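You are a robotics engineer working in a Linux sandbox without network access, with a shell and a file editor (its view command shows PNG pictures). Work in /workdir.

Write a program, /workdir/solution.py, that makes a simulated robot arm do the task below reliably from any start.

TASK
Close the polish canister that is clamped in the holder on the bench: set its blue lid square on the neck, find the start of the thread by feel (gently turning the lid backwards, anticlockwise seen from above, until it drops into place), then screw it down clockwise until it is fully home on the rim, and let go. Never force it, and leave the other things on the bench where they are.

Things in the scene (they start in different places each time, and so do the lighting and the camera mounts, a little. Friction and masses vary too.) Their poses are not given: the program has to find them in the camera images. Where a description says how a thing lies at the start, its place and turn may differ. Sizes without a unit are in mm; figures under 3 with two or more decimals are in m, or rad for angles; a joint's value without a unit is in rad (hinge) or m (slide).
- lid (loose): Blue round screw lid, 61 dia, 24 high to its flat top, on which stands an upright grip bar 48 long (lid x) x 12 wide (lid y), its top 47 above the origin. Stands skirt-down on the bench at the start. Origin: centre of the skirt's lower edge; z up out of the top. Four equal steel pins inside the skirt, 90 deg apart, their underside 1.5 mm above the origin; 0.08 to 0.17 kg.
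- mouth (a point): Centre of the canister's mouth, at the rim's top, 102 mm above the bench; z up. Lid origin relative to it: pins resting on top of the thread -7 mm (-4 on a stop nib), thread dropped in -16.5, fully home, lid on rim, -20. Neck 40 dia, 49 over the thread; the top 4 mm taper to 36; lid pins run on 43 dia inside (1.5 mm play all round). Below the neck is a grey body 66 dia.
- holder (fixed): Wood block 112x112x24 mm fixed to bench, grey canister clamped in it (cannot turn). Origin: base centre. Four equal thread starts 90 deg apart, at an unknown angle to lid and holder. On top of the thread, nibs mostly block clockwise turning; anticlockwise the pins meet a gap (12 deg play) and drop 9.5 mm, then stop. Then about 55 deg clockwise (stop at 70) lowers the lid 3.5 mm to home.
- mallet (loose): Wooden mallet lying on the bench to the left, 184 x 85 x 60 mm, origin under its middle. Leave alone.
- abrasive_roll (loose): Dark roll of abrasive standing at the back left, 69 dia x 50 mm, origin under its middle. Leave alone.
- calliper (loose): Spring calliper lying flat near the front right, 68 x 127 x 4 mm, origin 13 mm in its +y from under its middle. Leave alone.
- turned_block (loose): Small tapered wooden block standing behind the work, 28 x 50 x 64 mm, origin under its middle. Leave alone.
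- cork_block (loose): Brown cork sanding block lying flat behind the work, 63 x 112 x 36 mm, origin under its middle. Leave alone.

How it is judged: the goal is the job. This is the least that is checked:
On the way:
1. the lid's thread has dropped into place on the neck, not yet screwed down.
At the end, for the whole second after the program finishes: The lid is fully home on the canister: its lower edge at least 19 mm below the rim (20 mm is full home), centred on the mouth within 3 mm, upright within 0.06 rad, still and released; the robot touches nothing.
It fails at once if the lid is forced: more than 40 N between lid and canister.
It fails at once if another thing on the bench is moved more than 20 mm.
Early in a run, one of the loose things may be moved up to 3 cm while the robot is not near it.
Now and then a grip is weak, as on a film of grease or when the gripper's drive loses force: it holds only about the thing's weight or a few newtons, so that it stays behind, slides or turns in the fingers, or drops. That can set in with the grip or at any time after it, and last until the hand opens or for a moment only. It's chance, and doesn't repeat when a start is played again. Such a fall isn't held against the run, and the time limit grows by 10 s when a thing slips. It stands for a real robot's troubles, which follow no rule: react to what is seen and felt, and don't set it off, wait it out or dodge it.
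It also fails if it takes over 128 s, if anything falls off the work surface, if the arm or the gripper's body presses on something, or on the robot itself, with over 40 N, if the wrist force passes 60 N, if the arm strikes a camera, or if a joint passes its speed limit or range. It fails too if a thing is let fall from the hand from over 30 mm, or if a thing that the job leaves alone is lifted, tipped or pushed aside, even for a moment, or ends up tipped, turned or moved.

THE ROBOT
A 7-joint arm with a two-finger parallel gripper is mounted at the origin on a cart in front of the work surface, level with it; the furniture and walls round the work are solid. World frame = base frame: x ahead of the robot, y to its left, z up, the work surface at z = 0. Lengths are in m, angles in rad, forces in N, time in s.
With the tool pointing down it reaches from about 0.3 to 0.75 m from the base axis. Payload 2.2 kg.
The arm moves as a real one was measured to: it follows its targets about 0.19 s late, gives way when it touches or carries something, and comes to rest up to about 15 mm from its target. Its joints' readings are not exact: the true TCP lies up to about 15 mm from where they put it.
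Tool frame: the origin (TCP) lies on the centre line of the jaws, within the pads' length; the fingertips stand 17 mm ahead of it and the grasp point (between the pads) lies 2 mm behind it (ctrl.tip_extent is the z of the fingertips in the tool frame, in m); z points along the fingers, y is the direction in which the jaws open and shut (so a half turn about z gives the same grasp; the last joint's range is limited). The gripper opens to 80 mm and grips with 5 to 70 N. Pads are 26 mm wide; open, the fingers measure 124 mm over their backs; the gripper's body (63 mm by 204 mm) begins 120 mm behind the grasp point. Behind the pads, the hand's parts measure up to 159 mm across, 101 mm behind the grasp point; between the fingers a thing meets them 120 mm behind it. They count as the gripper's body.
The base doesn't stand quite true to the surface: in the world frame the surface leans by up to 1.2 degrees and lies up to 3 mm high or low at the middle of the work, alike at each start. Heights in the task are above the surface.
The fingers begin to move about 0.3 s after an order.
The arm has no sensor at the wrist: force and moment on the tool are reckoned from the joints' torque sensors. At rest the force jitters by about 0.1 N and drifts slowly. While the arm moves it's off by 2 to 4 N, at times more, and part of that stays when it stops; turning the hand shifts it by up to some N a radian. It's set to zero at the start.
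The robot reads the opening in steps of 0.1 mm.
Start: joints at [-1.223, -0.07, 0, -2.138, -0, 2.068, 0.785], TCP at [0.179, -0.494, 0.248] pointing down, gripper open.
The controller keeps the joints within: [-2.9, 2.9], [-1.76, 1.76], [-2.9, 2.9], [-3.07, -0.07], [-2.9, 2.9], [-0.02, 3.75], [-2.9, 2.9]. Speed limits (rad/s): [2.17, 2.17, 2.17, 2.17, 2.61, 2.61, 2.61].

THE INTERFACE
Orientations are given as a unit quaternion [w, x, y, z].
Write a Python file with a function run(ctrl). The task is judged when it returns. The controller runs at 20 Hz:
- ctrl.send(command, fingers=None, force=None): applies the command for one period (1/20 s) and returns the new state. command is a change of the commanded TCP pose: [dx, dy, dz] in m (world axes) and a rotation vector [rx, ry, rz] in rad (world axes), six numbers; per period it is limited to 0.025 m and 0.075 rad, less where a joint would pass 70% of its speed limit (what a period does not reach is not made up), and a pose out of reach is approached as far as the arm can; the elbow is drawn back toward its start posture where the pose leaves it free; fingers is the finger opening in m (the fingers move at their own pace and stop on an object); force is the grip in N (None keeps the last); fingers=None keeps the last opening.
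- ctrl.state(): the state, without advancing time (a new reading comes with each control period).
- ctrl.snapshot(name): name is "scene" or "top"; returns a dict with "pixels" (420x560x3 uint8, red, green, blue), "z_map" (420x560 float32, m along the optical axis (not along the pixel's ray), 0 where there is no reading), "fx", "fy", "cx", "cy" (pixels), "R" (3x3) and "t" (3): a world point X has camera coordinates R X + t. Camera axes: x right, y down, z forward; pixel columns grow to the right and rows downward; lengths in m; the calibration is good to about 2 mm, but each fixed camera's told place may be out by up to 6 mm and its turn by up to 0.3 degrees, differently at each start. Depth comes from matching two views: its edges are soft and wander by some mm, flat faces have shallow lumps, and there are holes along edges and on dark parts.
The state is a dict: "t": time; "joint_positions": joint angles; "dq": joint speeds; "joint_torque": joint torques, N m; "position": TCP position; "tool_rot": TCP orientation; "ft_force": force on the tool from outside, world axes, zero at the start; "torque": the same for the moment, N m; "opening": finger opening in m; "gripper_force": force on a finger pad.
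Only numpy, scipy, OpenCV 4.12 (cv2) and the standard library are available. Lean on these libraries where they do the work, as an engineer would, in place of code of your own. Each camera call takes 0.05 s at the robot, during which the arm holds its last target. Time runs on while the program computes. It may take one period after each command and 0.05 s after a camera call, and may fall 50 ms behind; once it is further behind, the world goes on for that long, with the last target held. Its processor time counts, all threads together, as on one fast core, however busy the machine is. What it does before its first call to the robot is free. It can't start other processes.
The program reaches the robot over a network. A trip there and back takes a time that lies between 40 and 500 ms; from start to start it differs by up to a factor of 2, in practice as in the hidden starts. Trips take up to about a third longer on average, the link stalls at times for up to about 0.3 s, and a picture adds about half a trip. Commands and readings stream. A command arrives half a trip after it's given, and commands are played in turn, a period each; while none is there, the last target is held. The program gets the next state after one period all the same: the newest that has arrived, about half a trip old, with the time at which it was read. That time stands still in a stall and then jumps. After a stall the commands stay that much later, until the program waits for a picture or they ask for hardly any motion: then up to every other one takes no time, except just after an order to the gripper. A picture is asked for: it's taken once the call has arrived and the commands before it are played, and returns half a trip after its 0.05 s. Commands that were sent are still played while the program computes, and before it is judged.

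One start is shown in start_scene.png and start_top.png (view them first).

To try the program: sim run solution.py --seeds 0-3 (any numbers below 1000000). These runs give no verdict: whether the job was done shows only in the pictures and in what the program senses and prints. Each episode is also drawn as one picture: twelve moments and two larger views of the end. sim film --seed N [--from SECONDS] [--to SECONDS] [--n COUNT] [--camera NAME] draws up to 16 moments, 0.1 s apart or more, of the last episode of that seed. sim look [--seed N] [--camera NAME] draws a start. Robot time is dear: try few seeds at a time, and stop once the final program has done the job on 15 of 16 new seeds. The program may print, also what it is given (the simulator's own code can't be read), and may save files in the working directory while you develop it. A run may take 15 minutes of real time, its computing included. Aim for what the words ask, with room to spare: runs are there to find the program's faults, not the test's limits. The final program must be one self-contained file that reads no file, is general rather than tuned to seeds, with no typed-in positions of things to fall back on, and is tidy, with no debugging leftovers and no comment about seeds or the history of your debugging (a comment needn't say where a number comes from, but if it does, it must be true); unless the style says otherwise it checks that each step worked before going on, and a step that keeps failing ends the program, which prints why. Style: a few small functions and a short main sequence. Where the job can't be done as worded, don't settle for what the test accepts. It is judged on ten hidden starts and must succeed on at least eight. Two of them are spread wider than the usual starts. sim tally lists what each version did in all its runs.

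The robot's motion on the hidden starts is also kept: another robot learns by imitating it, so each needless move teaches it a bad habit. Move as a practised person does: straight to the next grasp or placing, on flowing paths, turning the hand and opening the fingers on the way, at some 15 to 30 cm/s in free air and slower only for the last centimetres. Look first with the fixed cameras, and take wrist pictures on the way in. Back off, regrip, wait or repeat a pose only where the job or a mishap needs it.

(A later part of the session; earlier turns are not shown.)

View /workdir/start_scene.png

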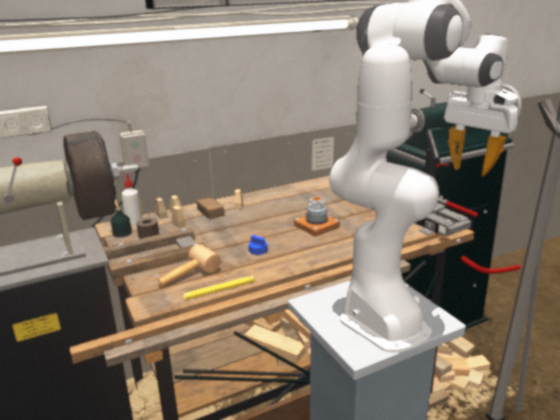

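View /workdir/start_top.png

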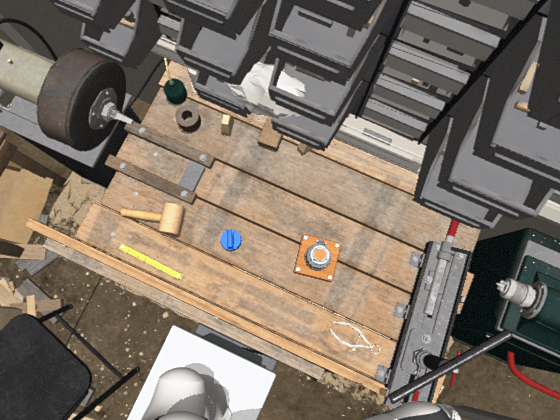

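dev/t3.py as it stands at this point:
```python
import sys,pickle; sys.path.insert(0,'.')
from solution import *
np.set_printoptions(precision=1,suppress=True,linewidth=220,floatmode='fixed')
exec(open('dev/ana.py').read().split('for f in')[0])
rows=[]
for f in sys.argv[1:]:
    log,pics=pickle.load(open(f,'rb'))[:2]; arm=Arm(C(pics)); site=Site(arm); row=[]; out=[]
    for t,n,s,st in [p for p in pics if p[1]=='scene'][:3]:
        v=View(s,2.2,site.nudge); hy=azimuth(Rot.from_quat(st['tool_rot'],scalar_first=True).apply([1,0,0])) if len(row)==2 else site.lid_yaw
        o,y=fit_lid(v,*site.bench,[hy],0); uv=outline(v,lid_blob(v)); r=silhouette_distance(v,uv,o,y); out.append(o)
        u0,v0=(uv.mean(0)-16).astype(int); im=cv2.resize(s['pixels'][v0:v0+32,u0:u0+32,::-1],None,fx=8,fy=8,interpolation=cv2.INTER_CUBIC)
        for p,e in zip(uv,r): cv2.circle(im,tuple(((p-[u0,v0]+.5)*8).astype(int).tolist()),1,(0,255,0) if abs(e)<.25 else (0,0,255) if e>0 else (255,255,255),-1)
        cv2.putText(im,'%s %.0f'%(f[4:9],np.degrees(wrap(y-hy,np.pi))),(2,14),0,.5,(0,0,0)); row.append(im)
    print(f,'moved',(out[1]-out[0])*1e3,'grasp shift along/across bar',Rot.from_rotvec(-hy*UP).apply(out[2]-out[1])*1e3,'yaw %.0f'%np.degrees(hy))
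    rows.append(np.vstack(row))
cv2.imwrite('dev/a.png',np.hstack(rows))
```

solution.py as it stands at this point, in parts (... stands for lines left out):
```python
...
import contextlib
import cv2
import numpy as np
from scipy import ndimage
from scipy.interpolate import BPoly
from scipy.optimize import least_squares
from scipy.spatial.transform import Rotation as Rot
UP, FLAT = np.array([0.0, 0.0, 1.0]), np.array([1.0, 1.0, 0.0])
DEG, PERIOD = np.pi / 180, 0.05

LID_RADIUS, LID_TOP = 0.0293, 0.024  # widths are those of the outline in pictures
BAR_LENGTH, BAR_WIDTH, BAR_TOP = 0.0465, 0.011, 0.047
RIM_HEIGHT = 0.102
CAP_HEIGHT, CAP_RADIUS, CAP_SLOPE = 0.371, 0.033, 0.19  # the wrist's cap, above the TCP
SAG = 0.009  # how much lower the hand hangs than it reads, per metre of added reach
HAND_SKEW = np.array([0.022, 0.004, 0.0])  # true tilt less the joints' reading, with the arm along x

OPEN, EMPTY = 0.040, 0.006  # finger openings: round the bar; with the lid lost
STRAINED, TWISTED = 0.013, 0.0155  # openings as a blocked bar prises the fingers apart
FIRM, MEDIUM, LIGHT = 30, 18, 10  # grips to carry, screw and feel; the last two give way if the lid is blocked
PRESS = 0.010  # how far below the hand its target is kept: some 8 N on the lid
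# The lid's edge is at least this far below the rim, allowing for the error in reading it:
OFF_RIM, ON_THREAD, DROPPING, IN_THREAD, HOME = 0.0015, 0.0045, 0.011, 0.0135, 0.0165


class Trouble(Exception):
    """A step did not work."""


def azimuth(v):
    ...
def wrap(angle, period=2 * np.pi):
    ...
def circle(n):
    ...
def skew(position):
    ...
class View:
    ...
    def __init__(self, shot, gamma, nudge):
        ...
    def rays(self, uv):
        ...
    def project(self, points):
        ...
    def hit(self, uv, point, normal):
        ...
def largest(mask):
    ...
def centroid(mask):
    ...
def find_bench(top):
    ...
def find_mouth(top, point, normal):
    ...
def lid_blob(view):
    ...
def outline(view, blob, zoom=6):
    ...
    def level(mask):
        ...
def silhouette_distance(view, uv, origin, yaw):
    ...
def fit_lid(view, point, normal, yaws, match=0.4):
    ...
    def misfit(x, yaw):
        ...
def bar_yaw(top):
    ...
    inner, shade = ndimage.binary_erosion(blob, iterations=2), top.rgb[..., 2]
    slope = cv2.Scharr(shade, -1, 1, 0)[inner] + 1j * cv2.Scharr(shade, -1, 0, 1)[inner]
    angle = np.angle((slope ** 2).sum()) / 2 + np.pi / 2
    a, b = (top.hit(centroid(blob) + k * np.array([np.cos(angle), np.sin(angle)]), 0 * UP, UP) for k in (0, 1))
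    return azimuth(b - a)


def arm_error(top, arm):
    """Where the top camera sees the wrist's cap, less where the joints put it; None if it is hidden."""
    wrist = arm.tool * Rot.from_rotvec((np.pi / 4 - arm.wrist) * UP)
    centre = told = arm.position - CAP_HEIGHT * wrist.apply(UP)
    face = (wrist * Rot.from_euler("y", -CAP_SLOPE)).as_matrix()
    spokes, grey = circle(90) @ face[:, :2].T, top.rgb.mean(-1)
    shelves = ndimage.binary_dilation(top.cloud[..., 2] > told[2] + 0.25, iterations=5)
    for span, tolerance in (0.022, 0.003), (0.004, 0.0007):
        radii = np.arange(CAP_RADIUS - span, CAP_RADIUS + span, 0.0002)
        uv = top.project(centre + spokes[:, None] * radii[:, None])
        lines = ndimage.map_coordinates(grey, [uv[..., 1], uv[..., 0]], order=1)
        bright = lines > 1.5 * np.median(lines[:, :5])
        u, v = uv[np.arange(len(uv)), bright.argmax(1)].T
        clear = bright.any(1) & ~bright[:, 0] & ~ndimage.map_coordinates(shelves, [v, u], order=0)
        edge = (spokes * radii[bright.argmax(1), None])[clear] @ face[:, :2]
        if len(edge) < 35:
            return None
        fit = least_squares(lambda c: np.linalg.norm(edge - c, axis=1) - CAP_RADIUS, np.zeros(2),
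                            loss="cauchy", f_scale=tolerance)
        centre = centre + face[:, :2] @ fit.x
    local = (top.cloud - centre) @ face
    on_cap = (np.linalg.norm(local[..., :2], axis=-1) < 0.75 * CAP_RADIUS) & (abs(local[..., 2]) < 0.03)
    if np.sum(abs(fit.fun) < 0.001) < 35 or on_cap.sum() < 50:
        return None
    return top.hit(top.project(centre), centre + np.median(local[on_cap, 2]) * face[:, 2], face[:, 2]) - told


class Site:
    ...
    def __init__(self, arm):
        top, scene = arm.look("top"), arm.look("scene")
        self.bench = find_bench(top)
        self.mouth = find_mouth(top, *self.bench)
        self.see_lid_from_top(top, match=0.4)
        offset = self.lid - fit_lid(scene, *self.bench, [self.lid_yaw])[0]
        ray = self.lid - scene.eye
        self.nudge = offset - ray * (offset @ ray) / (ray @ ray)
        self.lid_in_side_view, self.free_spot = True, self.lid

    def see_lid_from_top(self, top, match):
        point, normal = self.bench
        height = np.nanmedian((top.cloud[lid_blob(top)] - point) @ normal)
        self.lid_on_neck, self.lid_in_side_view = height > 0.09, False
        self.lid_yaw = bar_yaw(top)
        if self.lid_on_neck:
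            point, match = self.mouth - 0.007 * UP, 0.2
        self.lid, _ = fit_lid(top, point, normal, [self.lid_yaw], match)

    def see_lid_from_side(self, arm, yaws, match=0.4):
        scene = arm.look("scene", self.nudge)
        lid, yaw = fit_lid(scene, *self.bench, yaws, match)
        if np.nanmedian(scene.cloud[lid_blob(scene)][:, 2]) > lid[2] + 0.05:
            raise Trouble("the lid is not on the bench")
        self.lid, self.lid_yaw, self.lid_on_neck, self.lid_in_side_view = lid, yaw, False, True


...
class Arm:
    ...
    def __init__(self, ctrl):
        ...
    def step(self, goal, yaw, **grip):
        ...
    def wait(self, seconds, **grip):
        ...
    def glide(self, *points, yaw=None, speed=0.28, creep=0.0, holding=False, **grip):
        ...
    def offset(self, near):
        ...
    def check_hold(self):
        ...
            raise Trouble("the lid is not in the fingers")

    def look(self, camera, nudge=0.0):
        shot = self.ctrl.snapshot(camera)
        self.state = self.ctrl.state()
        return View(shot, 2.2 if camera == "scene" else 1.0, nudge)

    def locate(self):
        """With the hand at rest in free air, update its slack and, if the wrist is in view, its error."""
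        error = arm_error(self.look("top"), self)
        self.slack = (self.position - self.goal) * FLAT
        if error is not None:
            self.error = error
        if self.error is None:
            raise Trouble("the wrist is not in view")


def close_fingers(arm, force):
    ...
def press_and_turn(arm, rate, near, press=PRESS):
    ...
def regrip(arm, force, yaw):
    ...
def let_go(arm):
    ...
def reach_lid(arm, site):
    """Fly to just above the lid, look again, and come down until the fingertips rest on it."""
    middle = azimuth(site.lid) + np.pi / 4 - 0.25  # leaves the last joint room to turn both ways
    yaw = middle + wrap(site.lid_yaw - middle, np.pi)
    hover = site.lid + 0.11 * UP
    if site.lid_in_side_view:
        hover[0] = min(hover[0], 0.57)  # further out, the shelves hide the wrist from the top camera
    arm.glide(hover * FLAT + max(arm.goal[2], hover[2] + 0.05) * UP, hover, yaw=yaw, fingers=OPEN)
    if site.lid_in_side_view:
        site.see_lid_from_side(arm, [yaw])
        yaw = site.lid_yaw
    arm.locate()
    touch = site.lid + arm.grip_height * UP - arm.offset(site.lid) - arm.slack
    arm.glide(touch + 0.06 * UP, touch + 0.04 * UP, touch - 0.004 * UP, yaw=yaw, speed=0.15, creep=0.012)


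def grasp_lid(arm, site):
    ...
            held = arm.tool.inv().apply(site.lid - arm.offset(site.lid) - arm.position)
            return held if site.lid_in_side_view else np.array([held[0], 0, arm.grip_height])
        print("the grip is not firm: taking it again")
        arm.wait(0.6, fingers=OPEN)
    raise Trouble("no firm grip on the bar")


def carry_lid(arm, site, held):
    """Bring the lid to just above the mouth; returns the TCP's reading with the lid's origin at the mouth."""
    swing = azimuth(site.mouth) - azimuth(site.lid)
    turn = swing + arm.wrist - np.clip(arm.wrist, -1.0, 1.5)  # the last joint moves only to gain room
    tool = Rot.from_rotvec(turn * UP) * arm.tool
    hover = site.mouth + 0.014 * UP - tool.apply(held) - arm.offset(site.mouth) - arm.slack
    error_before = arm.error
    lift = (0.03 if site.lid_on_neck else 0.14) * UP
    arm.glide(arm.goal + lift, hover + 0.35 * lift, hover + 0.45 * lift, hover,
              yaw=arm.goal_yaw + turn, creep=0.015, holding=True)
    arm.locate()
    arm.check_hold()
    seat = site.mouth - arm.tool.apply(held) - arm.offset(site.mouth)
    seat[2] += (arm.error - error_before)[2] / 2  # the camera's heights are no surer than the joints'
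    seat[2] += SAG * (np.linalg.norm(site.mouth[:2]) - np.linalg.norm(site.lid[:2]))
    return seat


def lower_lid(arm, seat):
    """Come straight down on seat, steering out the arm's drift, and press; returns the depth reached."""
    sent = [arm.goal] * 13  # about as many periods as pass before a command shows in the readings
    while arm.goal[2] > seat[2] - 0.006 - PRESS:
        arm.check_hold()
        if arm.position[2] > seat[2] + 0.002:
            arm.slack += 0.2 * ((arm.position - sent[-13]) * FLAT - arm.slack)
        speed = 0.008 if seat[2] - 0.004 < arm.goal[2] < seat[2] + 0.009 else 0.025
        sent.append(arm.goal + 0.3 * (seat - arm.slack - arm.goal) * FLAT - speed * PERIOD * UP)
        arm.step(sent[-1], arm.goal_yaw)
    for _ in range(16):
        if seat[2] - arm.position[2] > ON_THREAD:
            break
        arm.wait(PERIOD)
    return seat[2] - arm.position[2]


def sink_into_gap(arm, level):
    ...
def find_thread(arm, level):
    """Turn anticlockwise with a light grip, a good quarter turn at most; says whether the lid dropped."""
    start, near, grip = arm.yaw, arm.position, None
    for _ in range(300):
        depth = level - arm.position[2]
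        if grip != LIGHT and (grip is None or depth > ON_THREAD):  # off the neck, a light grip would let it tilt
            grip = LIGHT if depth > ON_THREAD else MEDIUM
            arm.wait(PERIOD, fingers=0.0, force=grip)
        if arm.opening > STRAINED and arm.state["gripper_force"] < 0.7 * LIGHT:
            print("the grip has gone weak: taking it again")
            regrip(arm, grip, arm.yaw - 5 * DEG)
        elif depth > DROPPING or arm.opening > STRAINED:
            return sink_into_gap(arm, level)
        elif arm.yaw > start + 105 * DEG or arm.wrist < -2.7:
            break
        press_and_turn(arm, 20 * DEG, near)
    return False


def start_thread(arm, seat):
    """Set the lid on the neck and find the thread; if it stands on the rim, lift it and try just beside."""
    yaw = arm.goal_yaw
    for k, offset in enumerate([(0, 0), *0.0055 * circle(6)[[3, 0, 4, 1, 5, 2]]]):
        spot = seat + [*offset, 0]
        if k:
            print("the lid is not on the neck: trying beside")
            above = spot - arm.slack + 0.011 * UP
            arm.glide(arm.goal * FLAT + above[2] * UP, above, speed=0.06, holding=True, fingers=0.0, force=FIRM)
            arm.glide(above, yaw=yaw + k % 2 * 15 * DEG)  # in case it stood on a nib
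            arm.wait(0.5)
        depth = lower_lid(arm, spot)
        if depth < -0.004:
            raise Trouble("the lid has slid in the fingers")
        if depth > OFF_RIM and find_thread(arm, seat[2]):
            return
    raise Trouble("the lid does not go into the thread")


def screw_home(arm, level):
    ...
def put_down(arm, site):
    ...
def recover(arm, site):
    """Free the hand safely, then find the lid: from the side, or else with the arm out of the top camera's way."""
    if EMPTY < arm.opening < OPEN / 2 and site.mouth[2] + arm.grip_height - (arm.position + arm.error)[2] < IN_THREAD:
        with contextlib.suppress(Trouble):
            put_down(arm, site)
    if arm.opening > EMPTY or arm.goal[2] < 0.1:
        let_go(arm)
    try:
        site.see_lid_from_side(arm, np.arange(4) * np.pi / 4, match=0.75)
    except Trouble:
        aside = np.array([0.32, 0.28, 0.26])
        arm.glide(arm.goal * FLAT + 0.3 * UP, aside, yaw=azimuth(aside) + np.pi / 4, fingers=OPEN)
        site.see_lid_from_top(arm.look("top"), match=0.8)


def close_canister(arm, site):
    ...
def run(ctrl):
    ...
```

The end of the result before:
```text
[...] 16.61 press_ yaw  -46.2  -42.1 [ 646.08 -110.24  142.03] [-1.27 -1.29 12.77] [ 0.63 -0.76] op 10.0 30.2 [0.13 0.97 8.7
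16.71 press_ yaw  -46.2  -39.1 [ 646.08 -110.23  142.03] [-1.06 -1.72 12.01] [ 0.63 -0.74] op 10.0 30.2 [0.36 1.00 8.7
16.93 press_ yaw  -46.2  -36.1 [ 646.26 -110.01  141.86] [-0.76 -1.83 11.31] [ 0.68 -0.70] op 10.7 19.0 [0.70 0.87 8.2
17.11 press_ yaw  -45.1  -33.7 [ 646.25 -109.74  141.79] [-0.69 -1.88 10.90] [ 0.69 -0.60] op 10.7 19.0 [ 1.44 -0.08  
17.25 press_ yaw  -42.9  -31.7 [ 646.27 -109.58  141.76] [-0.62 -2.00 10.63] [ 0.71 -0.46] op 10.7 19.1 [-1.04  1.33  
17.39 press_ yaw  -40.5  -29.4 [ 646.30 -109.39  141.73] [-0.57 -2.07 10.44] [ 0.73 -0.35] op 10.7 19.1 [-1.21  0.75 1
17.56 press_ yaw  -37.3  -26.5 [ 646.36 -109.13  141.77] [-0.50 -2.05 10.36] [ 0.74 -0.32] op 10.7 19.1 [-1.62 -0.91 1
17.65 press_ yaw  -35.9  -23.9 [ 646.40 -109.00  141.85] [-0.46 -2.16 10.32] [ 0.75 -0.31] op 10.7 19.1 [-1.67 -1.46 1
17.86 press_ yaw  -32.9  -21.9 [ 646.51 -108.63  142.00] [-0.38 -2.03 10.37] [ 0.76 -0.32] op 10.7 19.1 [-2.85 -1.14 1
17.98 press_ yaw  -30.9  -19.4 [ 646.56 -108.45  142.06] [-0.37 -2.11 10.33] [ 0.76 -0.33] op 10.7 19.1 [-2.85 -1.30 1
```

```bash
cd /workdir; python3 - <<'E'
s=open('solution.py').read()
def rep(a,b):
    global s
    assert s.count(a)==1,a
    s=s.replace(a,b)
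rep("0.0015, 0.0045, 0.011","0.0015, 0.004, 0.011")
rep("        elif arm.yaw > start + 105 * DEG or arm.wrist < -2.7:","        elif arm.yaw > start + (105 if depth > ON_THREAD else 20) * DEG or arm.wrist < -2.7:  # a nib is soon passed")
rep('''    def see_lid_from_side(''','''    def sideways_miss(self, arm, expected):
        """How far to one side of expected the scene camera sees the held lid; zero if it has no clear view."""
        scene = arm.look("scene", self.nudge)
        across = np.cross(UP, expected - scene.eye)
        across /= np.linalg.norm(across)
        try:
            miss = (fit_lid(scene, expected, UP, [arm.yaw], match=0.55)[0] - expected) @ across
        except Trouble:
            miss = 0.0
        return miss * across if abs(miss) < 0.012 else np.zeros(3)

    def see_lid_from_side(''')
rep('''    def locate(self):
        """With the hand at rest in free air, update its slack and, if the wrist is in view, its error."""''','''    def locate(self):
        """With the hand at rest in free air, update its slack and error; says whether the wrist was seen."""''')
rep('''            raise Trouble("the wrist is not in view")
''','''            raise Trouble("the wrist is not in view")
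        return error is not None
''')
rep('''    arm.locate()
    arm.check_hold()
''','''    wrist_seen = arm.locate()
    arm.check_hold()
''')
rep('''np.linalg.norm(site.lid[:2]))
''','''np.linalg.norm(site.lid[:2]))
    if not wrist_seen:
        seat -= site.sideways_miss(arm, site.mouth + arm.position - seat)
''')
rep("site.see_lid_from_top(arm.look(\"top\"), match=0.8)","site.see_lid_from_top(arm.look(\"top\"), match=0.75)")
open('solution.py','w').write(s)
E
cat > dev/dbg.py <<'E'

_sm=Site.sideways_miss
def _sm2(self,arm,e):
    r=_sm(self,arm,e); print('sideways',r*1e3); return r
Site.sideways_miss=_sm2
E
mv dev/L*.pkl dev/old; cat solution.py dev/dbg.py dev/rec.py > dev/x.py; sim run dev/x.py --seeds 13-18 | grep -v -e drawn -e printed; python3 dev/ana.py dev/L*.pkl; python3 dev/sum.py dev/L*.pkl
```

View /workdir/dev/a.png

```text
seed 13: ran (26.23 s, 0.07 s of it while the program computed)
  peaks (forces smoothed over 0.04 s; joint_speed as a share of its limit): {'wrist_N': 9.84, 'joint_speed': 0.35}
    sideways [ 0.9655  1.812  -0.    ]
    home: 18.7 mm below the rim as read, 2.5 mm of it over the last 47 degrees
    dev/L9197.pkl
seed 14: ran (23.51 s, 0.08 s of it while the program computed)
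  peaks (forces smoothed over 0.04 s; joint_speed as a share of its limit): {'wrist_N': 10.49, 'joint_speed': 0.45}
    sideways [ 3.6654  7.6074 -0.    ]
    home: 19.4 mm below the rim as read, 2.7 mm of it over the last 42 degrees
    dev/L8278.pkl
seed 15: ran (25.77 s, 0.07 s of it while the program computed)
  peaks (forces smoothed over 0.04 s; joint_speed as a share of its limit): {'wrist_N': 11.75, 'joint_speed': 0.42}
    sideways [ 1.9441  3.8495 -0.    ]
    home: 17.6 mm below the rim as read, 2.2 mm of it over the last 47 degrees
    dev/L6291.pkl
seed 16: ran (21.12 s, 0.08 s of it while the program computed)
  peaks (forces smoothed over 0.04 s; joint_speed as a share of its limit): {'wrist_N': 13.15, 'joint_speed': 0.32}
    home: 19.6 mm below the rim as read, 2.4 mm of it over the last 45 degrees
    dev/L2138.pkl
seed 17: ran (21.7 s, 0.07 s of it while the program computed)
  peaks (forces smoothed over 0.04 s; joint_speed as a share of its limit): {'wrist_N': 11.59, 'joint_speed': 0.34}
    home: 19.5 mm below the rim as read, 2.2 mm of it over the last 46 degrees
    dev/L0025.pkl
seed 18: ran (19.79 s, 0.08 s of it while the program computed)
  peaks (forces smoothed over 0.04 s; joint_speed as a share of its limit): {'wrist_N': 12.01, 'joint_speed': 0.33}
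    home: 19.8 mm below the rim as read, 2.4 mm of it over the last 45 degrees
    dev/L5924.pkl
6 run
dev/L0025.pkl r 0.51>0.65 True perc [-5.3 -0.3] nocap [-4.8  2.3] cyl [-7.2 -1.6] hover [-3.5  2.1] 9.3 ctrl [-0.7  1.3] slack [-8.7 -1.0] ecc -0.4 tilt [1.6 0.4] home 19.2 17.5 heldz 42.8
dev/L2138.pkl r 0.41>0.59 True perc [-1.7  1.0] nocap [-1.2  4.5] cyl [0.4 2.2] hover [-2.4  1.4] 13.1 ctrl [-0.2  1.0] slack [-7.2 -1.8] ecc 5.0 tilt [-3.6 -2.9] home 17.5 18.6 heldz 40.1
dev/L5924.pkl r 0.63>0.67 True perc [-4.1 -2.6] nocap [-1.4 -2.9] cyl [-5.6 -1.1] hover [-1.0 -1.5] 7.4 ctrl [0.6 1.1] slack [-6.9 -0.5] ecc 3.2 tilt [-0.5  4.6] home 21.2 17.7 heldz 44.9
dev/L6291.pkl r 0.50>0.70 False perc [-0.8  4.1] nocap [-0.8  4.1] cyl [-2.7  3.7] hover [-1.9 -1.9] 11.2 ctrl [-2.8 -2.7] slack [-8.2 -0.1] ecc 1.7 tilt [-4.9 -0.7] home 15.8 15.8 heldz 43.3
dev/L8278.pkl r 0.44>0.66 False perc [-2.0 11.0] nocap [-2.0 11.0] cyl [-3.7 10.4] hover [-3.1  0.9] 10.4 ctrl [-2.4 -8.0] slack [-6.7 -2.3] ecc -4.3 tilt [-0.0 -7.3] home 17.4 17.4 heldz 41.3
dev/L9197.pkl r 0.68>0.65 False perc [-1.5  2.3] nocap [-1.5  2.3] cyl [-2.5  2.7] hover [ 2.5 -4.1] 13.2 ctrl [-0.9 -1.7] slack [-2.4 -4.6] ecc -0.0 tilt [-0.7 -1.1] home 19.0 19.0 heldz 42.7
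dev/L0025.pkl ecc [ 1.8 -2.6] first off [-1.4  2.4] q7 -0.43..0.78
dev/L2138.pkl ecc [ 4.8 -0.8] first off [0.6 2. ] q7 -1.04..0.22
dev/L5924.pkl ecc [ 3.2 -0.1] first off [-1.6  0.4] q7 0.25..1.44
dev/L6291.pkl ecc [ 1.6 -0.2] first off [-0.2  2. ] q7 -2.08..-0.86
dev/L8278.pkl ecc [-2.3 -2.9] first off [-0.   0.5] q7 0.24..1.48
dev/L9197.pkl ecc [ 1.3 -0.4] first off [-0.7  0.8] q7 0.03..1.41
```

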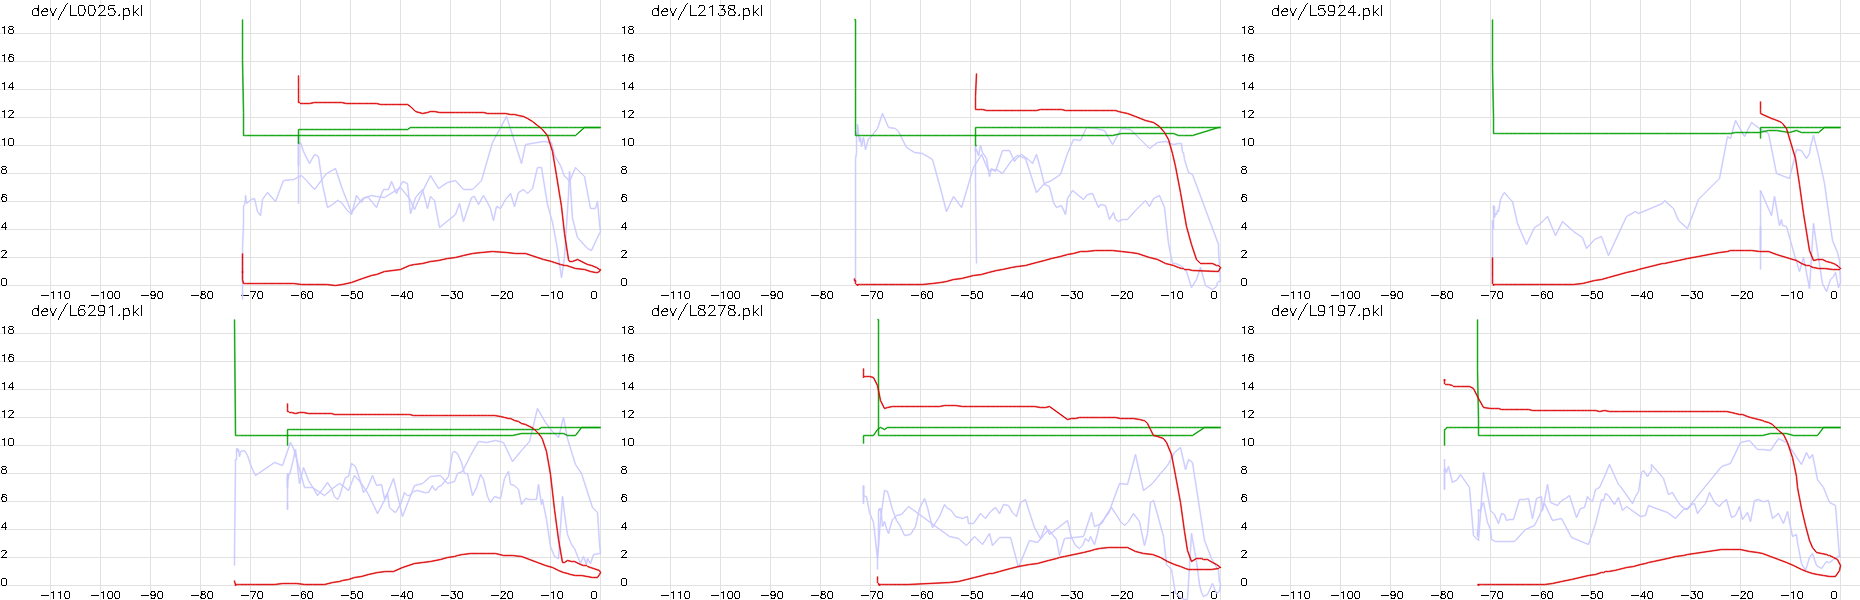

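```bash
cd /workdir; python3 dev/t3.py dev/L8278.pkl dev/L0025.pkl dev/L5924.pkl; python3 - <<'E'
import sys,pickle,glob; sys.path.insert(0,'/workdir')
from solution import *
np.set_printoptions(precision=1,suppress=True)
exec(open('dev/ana.py').read().split('for f in')[0])
ims=[]
for f in sorted(glob.glob('dev/L*.pkl'))+['dev/old/L5702.pkl','dev/old/L3751.pkl']:
    log,pics=pickle.load(open(f,'rb')); arm=Arm(C(pics)); site=Site(arm); top0=View(pics[0][2],1,0); sh=top0.cloud[...,2]>.75
    row=[]
    for t,n,s,st in pics[2:]:
        if n=='top' and t!='look_for_lid':
            arm.state=st; v=View(s,1,0); e=arm_error(v,arm); c=st['position']+CAP_HEIGHT*UP
            uv=v.project(c+np.c_[CAP_RADIUS*circle(24),np.zeros(24)]).round().astype(int)
            print(f,t,st['position'].round(2)*100,None if e is None else e*1e3,'hidden %.2f'%ndimage.binary_dilation(sh,iterations=2)[uv[:,1],uv[:,0]].mean(),'q7 %.2f'%arm.wrist)
            u,w=v.project(c).astype(int); row.append(cv2.resize(s['pixels'][w-35:w+35,u-35:u+35,::-1],None,fx=3,fy=3))
    e=View(pics[1][2],1,0).eye; r=site.mouth-e; print('  sight',round(np.cross(r,e)[2]/np.hypot(*r[:2]),3))
    row=(row+[row[0]*0])[:2]; ims.append(np.vstack(row))
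cv2.imwrite('dev/b.png',np.hstack(ims))
E
```

View /workdir/dev/b.png

View /workdir/dev/a.png

```text
dev/L8278.pkl moved [19.4 -5.1  0.2] grasp shift along/across bar [ 3.4 -3.8 -0.1] yaw -42
dev/L0025.pkl moved [ 0.9 -0.1  0.0] grasp shift along/across bar [ 4.0 -4.0  0.0] yaw 29
dev/L5924.pkl moved [ 3.4 30.8  0.6] grasp shift along/across bar [ 5.8 -2.4  0.1] yaw 30
dev/L0025.pkl reach_lid [47.0 17.0 10.0] [-6.0  3.7 -6.9] hidden 0.00 q7 0.62
dev/L0025.pkl carry_lid [ 61.0 -22.0  15.0] [-4.7  5.9 -8.6] hidden 0.46 q7 0.58
  sight 0.14
dev/L2138.pkl reach_lid [40.0 12.0 11.0] [-4.6 -3.0 -4.6] hidden 0.00 q7 -0.17
dev/L2138.pkl carry_lid [ 56.0 -17.0  15.0] [-3.2  0.2 -3.5] hidden 0.00 q7 -0.20
  sight 0.143
dev/L5924.pkl reach_lid [56.0 15.0  9.0] [  3.0   7.0 -14.7] hidden 0.00 q7 0.64
dev/L5924.pkl carry_lid [ 62.0 -22.0  15.0] [  5.6   6.0 -18.2] hidden 0.46 q7 0.51
  sight 0.152
dev/L6291.pkl reach_lid [46.0 18.0 11.0] [-1.1  3.8 -1.6] hidden 0.00 q7 -0.98
dev/L6291.pkl carry_lid [ 70.0 -11.0  15.0] None hidden 0.83 q7 -1.03
  sight 0.22
dev/L8278.pkl reach_lid [41.0  9.0 10.0] [-3.0  6.4 -4.1] hidden 0.00 q7 1.61
dev/L8278.pkl carry_lid [66.0 -5.0 15.0] None hidden 0.71 q7 1.50
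  sight 0.245
dev/L9197.pkl reach_lid [56.0 19.0 11.0] [0.9 2.5 0.5] hidden 0.00 q7 1.98
dev/L9197.pkl carry_lid [ 65.0 -12.0  16.0] None hidden 0.25 q7 1.41
  sight 0.21
dev/old/L5702.pkl reach_lid [41.0 19.0 11.0] [-0.1  0.9 -3.7] hidden 0.00 q7 1.41
dev/old/L5702.pkl carry_lid [ 63.0 -28.0  15.0] None hidden 1.00 q7 1.36
dev/old/L5702.pkl reach_lid [50.0 -6.0 10.0] [-3.0  3.1  3.7] hidden 0.00 q7 1.45
dev/old/L5702.pkl reach_lid [52.0 -6.0 10.0] [-3.1  2.9  6.1] hidden 0.00 q7 1.02
  sight 0.109
dev/old/L3751.pkl reach_lid [47.0 16.0 11.0] [-1.0  0.2 -4.8] hidden 0.00 q7 -0.93
dev/old/L3751.pkl carry_lid [ 69.0 -22.0  15.0] None hidden 0.92 q7 -1.03
  sight 0.17
```

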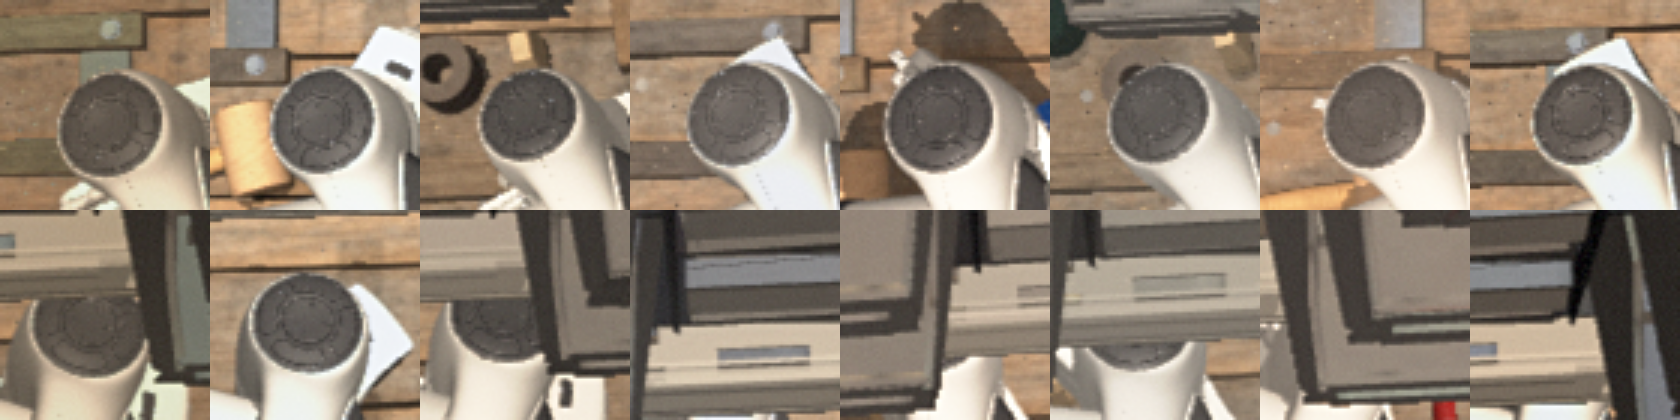

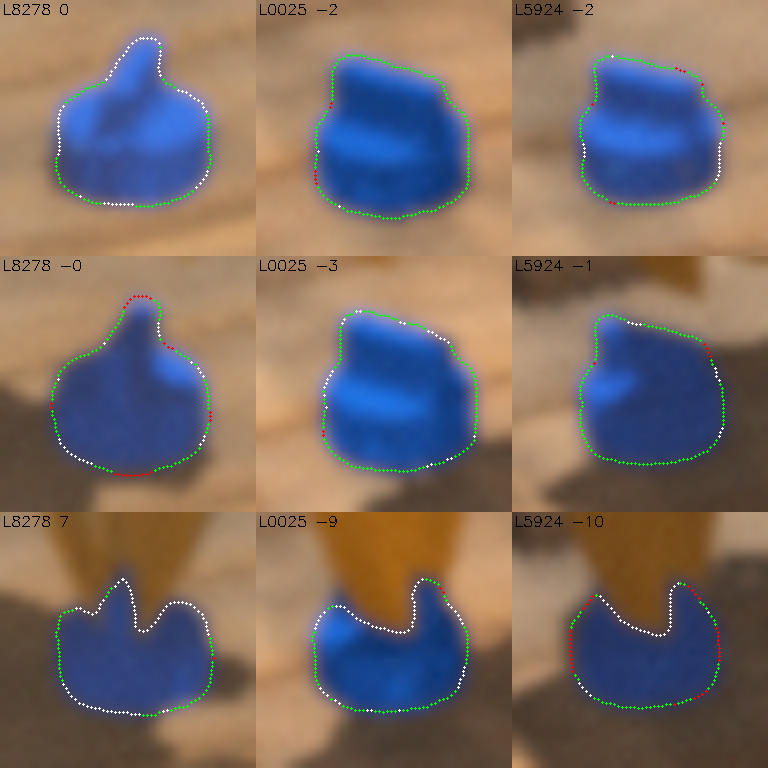

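```bash
cd /workdir; python3 - <<'E'
s=open('solution.py').read()
def rep(a,b):
    global s
    assert s.count(a)==1,a
    s=s.replace(a,b)
def block(a,b,new):
    global s
    i=s.index(a); j=s.index(b,i) if b else len(s); s=s[:i]+new+s[j:]
rep("told[2] + 0.25, iterations=5)","told[2] + 0.1, iterations=5)")
rep('''        self.lid_in_side_view, self.free_spot = True, self.lid
''','''        self.lid_in_side_view, self.free_spot = True, self.lid
        self.top, self.side_eye = top, scene.eye

    def wrist_hidden(self, tcp):
        """Whether the shelves would hide much of the wrist's cap from the top camera."""
        u, v = self.top.project(tcp + np.c_[CAP_RADIUS * circle(24), np.full(24, CAP_HEIGHT)]).T
        heights = ndimage.map_coordinates(self.top.cloud[..., 2], [v, u], order=0)
        return np.mean(heights < CAP_HEIGHT) < 0.6

    def sidestep(self):
        """How far short of the mouth the lid must stop for the scene camera to see it past the arm's shoulder."""
        sight = (self.mouth - self.side_eye) * FLAT
        left = np.cross(UP, sight) / np.linalg.norm(sight)
        lever = np.linalg.norm(sight) / np.linalg.norm(self.side_eye[:2])
        return max(SHOULDER_CLEARANCE - self.side_eye @ left, 0) * lever * left
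''')
rep("SAG = 0.009","SHOULDER_CLEARANCE = 0.155  # a line of sight this far from the base's axis passes the arm\nLANDING_DRIFT = np.array([-0.001, 0.001, 0.0])  # what the steering leaves of the arm's drift at touch-down\nSAG = 0.009")
rep('''        """With the hand at rest in free air, update its slack and error; says whether the wrist was seen."""
        error = arm_error(self.look("top"), self)
        self.slack = (self.position - self.goal) * FLAT
''','''        """With the hand at rest, update its error; says whether the wrist was seen."""
        error = arm_error(self.look("top"), self)
''')
rep('''    arm.locate()
    touch''','''    arm.locate()
    arm.slack = (arm.position - arm.goal) * FLAT
    touch''')
block('def carry_lid','def lower_lid','''def carry_lid(arm, site, held):
    """Bring the lid to the mouth and look; returns the TCP's reading with the lid's origin at the mouth."""
    swing = azimuth(site.mouth) - azimuth(site.lid)
    turn = swing + arm.wrist - np.clip(arm.wrist, -1.0, 1.5)  # the last joint moves only to gain room
    tool = Rot.from_rotvec(turn * UP) * arm.tool
    hover = site.mouth + 0.014 * UP - tool.apply(held) - arm.offset(site.mouth)
    wrist_hidden, error_before = site.wrist_hidden(hover), arm.error
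    hover += (site.sidestep() if wrist_hidden else 0) - arm.slack
    lift = (0.03 if site.lid_on_neck else 0.14) * UP
    arm.glide(arm.goal + lift, hover + 0.35 * lift, hover + 0.45 * lift, hover,
              yaw=arm.goal_yaw + turn, creep=0.015, holding=True)
    side = arm.look("scene", site.nudge) if wrist_hidden or not arm.locate() else None
    arm.check_hold()
    arm.slack = (arm.position - arm.goal) * FLAT
    seat = site.mouth - arm.tool.apply(held) - arm.offset(site.mouth)
    seat[2] += (arm.error - error_before)[2] / 2  # the camera's heights are no surer than the joints'
    seat[2] += SAG * (np.linalg.norm(site.mouth[:2]) - np.linalg.norm(site.lid[:2]))
    if side:
        seat -= sideways_miss(side, site.mouth + arm.position - seat, arm.yaw)
    return seat - LANDING_DRIFT


''')
block('    def sideways_miss','    def see_lid_from_side','')
rep('def arm_error(','''def sideways_miss(scene, expected, yaw):
    """How far to one side of expected the held lid is seen; zero without a clear view of it."""
    across = np.cross(UP, expected - scene.eye)
    across /= np.linalg.norm(across)
    with contextlib.suppress(Trouble):
        miss = (fit_lid(scene, expected, UP, [yaw], match=0.5)[0] - expected) @ across
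        if abs(miss) < 0.02:
            return miss * across
    return np.zeros(3)


def arm_error(''')
rep('''        if k:
            print("the lid is not on the neck: trying beside")
            above = spot - arm.slack + 0.011 * UP
            arm.glide(arm.goal * FLAT + above[2] * UP, above, speed=0.06, holding=True, fingers=0.0, force=FIRM)
            arm.glide(above, yaw=yaw + k % 2 * 15 * DEG)  # in case it stood on a nib
            arm.wait(0.5)
''','''        above = spot - arm.slack + 0.013 * UP
        if k:
            print("the lid is not on the neck: trying beside")
            arm.glide(arm.goal * FLAT + above[2] * UP, speed=0.06, holding=True, fingers=0.0, force=FIRM)
        if k or np.linalg.norm(above - arm.goal) > 0.013:
            arm.glide(above + 0.008 * UP, above, yaw=yaw + k % 2 * 15 * DEG, speed=0.12)  # the turn misses a nib
            arm.wait(0.4)
''')
open('solution.py','w').write(s)
E
cat > dev/dbg.py <<'E'

_sm=sideways_miss
def sideways_miss(*a):
    r=_sm(*a); print('sideways',r*1e3); return r
E
python3 - <<'E'
import sys,pickle,glob; sys.path.insert(0,'/workdir')
from solution import *
np.set_printoptions(precision=3,suppress=True)
exec(open('dev/ana.py').read().split('for f in')[0])
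for f in sorted(glob.glob('dev/L*.pkl'))+sorted(glob.glob('dev/old/L*.pkl')):
    log,pics=pickle.load(open(f,'rb')); arm=Arm(C(pics)); site=Site(arm); es=[]
    for t,n,s,st in pics[2:]:
        if n=='top' and t!='look_for_lid': arm.state=st; e=arm_error(View(s,1,0),arm); es.append(None if e is None else (e*1e3).round(1))
    W=site.top.cloud; m=(W[...,2]>.3)&(W[...,0]>.45)&(W[...,0]<.85)&(abs(W[...,1])<.35)
    print(f,site.mouth,site.wrist_hidden(site.mouth+.055*UP),site.sidestep(),es[:2],'low overhang',np.percentile(W[m][:,2],[.5,3]))
E
mv dev/L*.pkl dev/old; cat solution.py dev/dbg.py dev/rec.py > dev/x.py; sim run dev/x.py --seeds 10 | grep -v -e drawn -e printed
mk(){ (cat solution.py dev/rec.py; echo "MODE='$2';N=$3;OFF=np.array($4)*1e-3;WHERE='$5'"; cat dev/inj.py) > dev/$1.py; }
mk x2 drop 6 [0,0,0] lower_lid; sim run dev/x2.py --seeds 16;  python3 dev/sum.py dev/L*.pkl
```

View /workdir/dev/a.png

```text
dev/L0025.pkl [ 0.6 -0.2  0.1] True [ 0.0  0.0 -0.0] [array([-6.0,  3.7, -6.9]), array([-4.7,  5.8, -8.6])] low overhang [0.7 0.7]
dev/L2138.pkl [ 0.6 -0.2  0.1] False [ 0.0  0.0 -0.0] [array([-4.6, -3.0, -4.6]), array([-3.2,  0.2, -3.5])] low overhang [0.7 0.8]
dev/L5924.pkl [ 0.6 -0.2  0.1] True [ 0.0  0.0 -0.0] [array([  3.0,   7.0, -14.7]), None] low overhang [0.7 0.7]
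dev/L6291.pkl [ 0.7 -0.1  0.1] True [ 0.0  0.0 -0.0] [array([-1.1,  3.8, -1.6]), None] low overhang [0.7 0.7]
dev/L8278.pkl [ 0.7 -0.0  0.1] True [ 0.0  0.0 -0.0] [array([-3.0,  6.4, -4.1]), None] low overhang [0.7 0.8]
dev/L9197.pkl [ 0.6 -0.1  0.1] True [ 0.0  0.0 -0.0] [array([0.9, 2.5, 0.5]), None] low overhang [0.7 0.8]
dev/old/L1200.pkl [ 0.5 -0.2  0.1] False [ 0.1  0.1 -0.0] [array([-1.2, -2.9, -0.7]), array([-0.2, -1.8,  0.4])] low overhang [0.7 0.8]
dev/old/L1329.pkl [ 0.5 -0.2  0.1] False [ 0.0  0.1 -0.0] [array([-2.0,  2.7, -1.7]), array([-0.7,  6.0, -3.3])] low overhang [0.7 0.8]
dev/old/L2198.pkl [ 0.5 -0.1  0.1] False [ 0.0  0.0 -0.0] [array([-1.3, -2.0,  0.6]), array([-1.2, -1.1,  0.2])] low overhang [0.7 0.8]
dev/old/L2677.pkl [ 0.5 -0.1  0.1] False [ 0.0  0.0 -0.0] [array([2.4, 1.4, 2.0]), array([3.8, 1.6, 0.4])] low overhang [0.7 0.8]
dev/old/L3751.pkl [ 0.7 -0.2  0.1] True [ 0.0  0.0 -0.0] [array([-1.0,  0.2, -4.8]), None] low overhang [0.7 0.8]
dev/old/L4825.pkl [ 0.5 -0.1  0.1] False [ 0.0  0.0 -0.0] [array([ 5.1,  2.8, -0.9]), array([ 6.1,  4.2, -1.7])] low overhang [0.7 0.7]
dev/old/L5291.pkl [ 0.6 -0.0  0.1] True [ 0.0  0.0 -0.0] [array([ -3.5,   2.6, -11.0]), None] low overhang [0.7 0.7]
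dev/old/L5702.pkl [ 0.6 -0.3  0.1] True [ 0.0  0.1 -0.0] [array([-0.1,  0.9, -3.7]), None] low overhang [0.7 0.8]
dev/old/L6476.pkl [ 0.4 -0.1  0.1] False [ 0.0  0.0 -0.0] [array([-8.8, -0.3, -2.1]), array([-7.0,  0.7, -1.6])] low overhang [0.7 0.8]
dev/old/L7537.pkl [ 0.6 -0.1  0.1] False [ 0.0  0.0 -0.0] [array([-1.9,  1.6, -3.9]), array([-0.0,  2.0, -5.6])] low overhang [0.7 0.8]
dev/old/L8972.pkl [ 0.5 -0.2  0.1] False [ 0.0  0.0 -0.0] [array([-2.2,  0.9, -5.1]), array([ 0.3,  2.2, -2.5])] low overhang [0.7 0.8]
dev/old/L9197.pkl [ 0.6 -0.1  0.1] True [ 0.0  0.0 -0.0] [array([0.9, 2.5, 0.5]), None] low overhang [0.7 0.8]
seed 10: ran (26.59 s, 0.07 s of it while the program computed)
  peaks (forces smoothed over 0.04 s; joint_speed as a share of its limit): {'wrist_N': 10.0, 'joint_speed': 0.41}
    sideways [ 0.6936  1.179  -0.    ]
    the lid is not on the neck: trying beside
    home: 16.6 mm below the rim as read, 2.2 mm of it over the last 46 degrees
    dev/L5702.pkl
1 run
seed 16: ran (66.39 s, 0.13 s of it while the program computed)
  peaks (forces smoothed over 0.04 s; joint_speed as a share of its limit): {'wrist_N': 14.86, 'joint_speed': 0.32}
  printed:
    the lid is not on the neck: trying beside
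    the lid is not on the neck: trying beside
    the lid is not on the neck: trying beside
    the lid is not on the neck: trying beside
    the lid is not on the neck: trying beside
    the lid is not on the neck: trying beside
    try 1 failed: the lid does not go into the thread
    home: 19.8 mm below the rim as read, 2.4 mm of it over the last 46 degrees
    dev/L2138.pkl
seed 16 drawn, picture: /workdir/pics/film_35_16.png
1 run
dev/L2138.pkl ecc [3.7 1.9] first off [-153.7  278.6] q7 -1.02..0.31
dev/L5702.pkl ecc [ 2.2 -0.4] first off [0.1 0.8] q7 0.75..1.99
```

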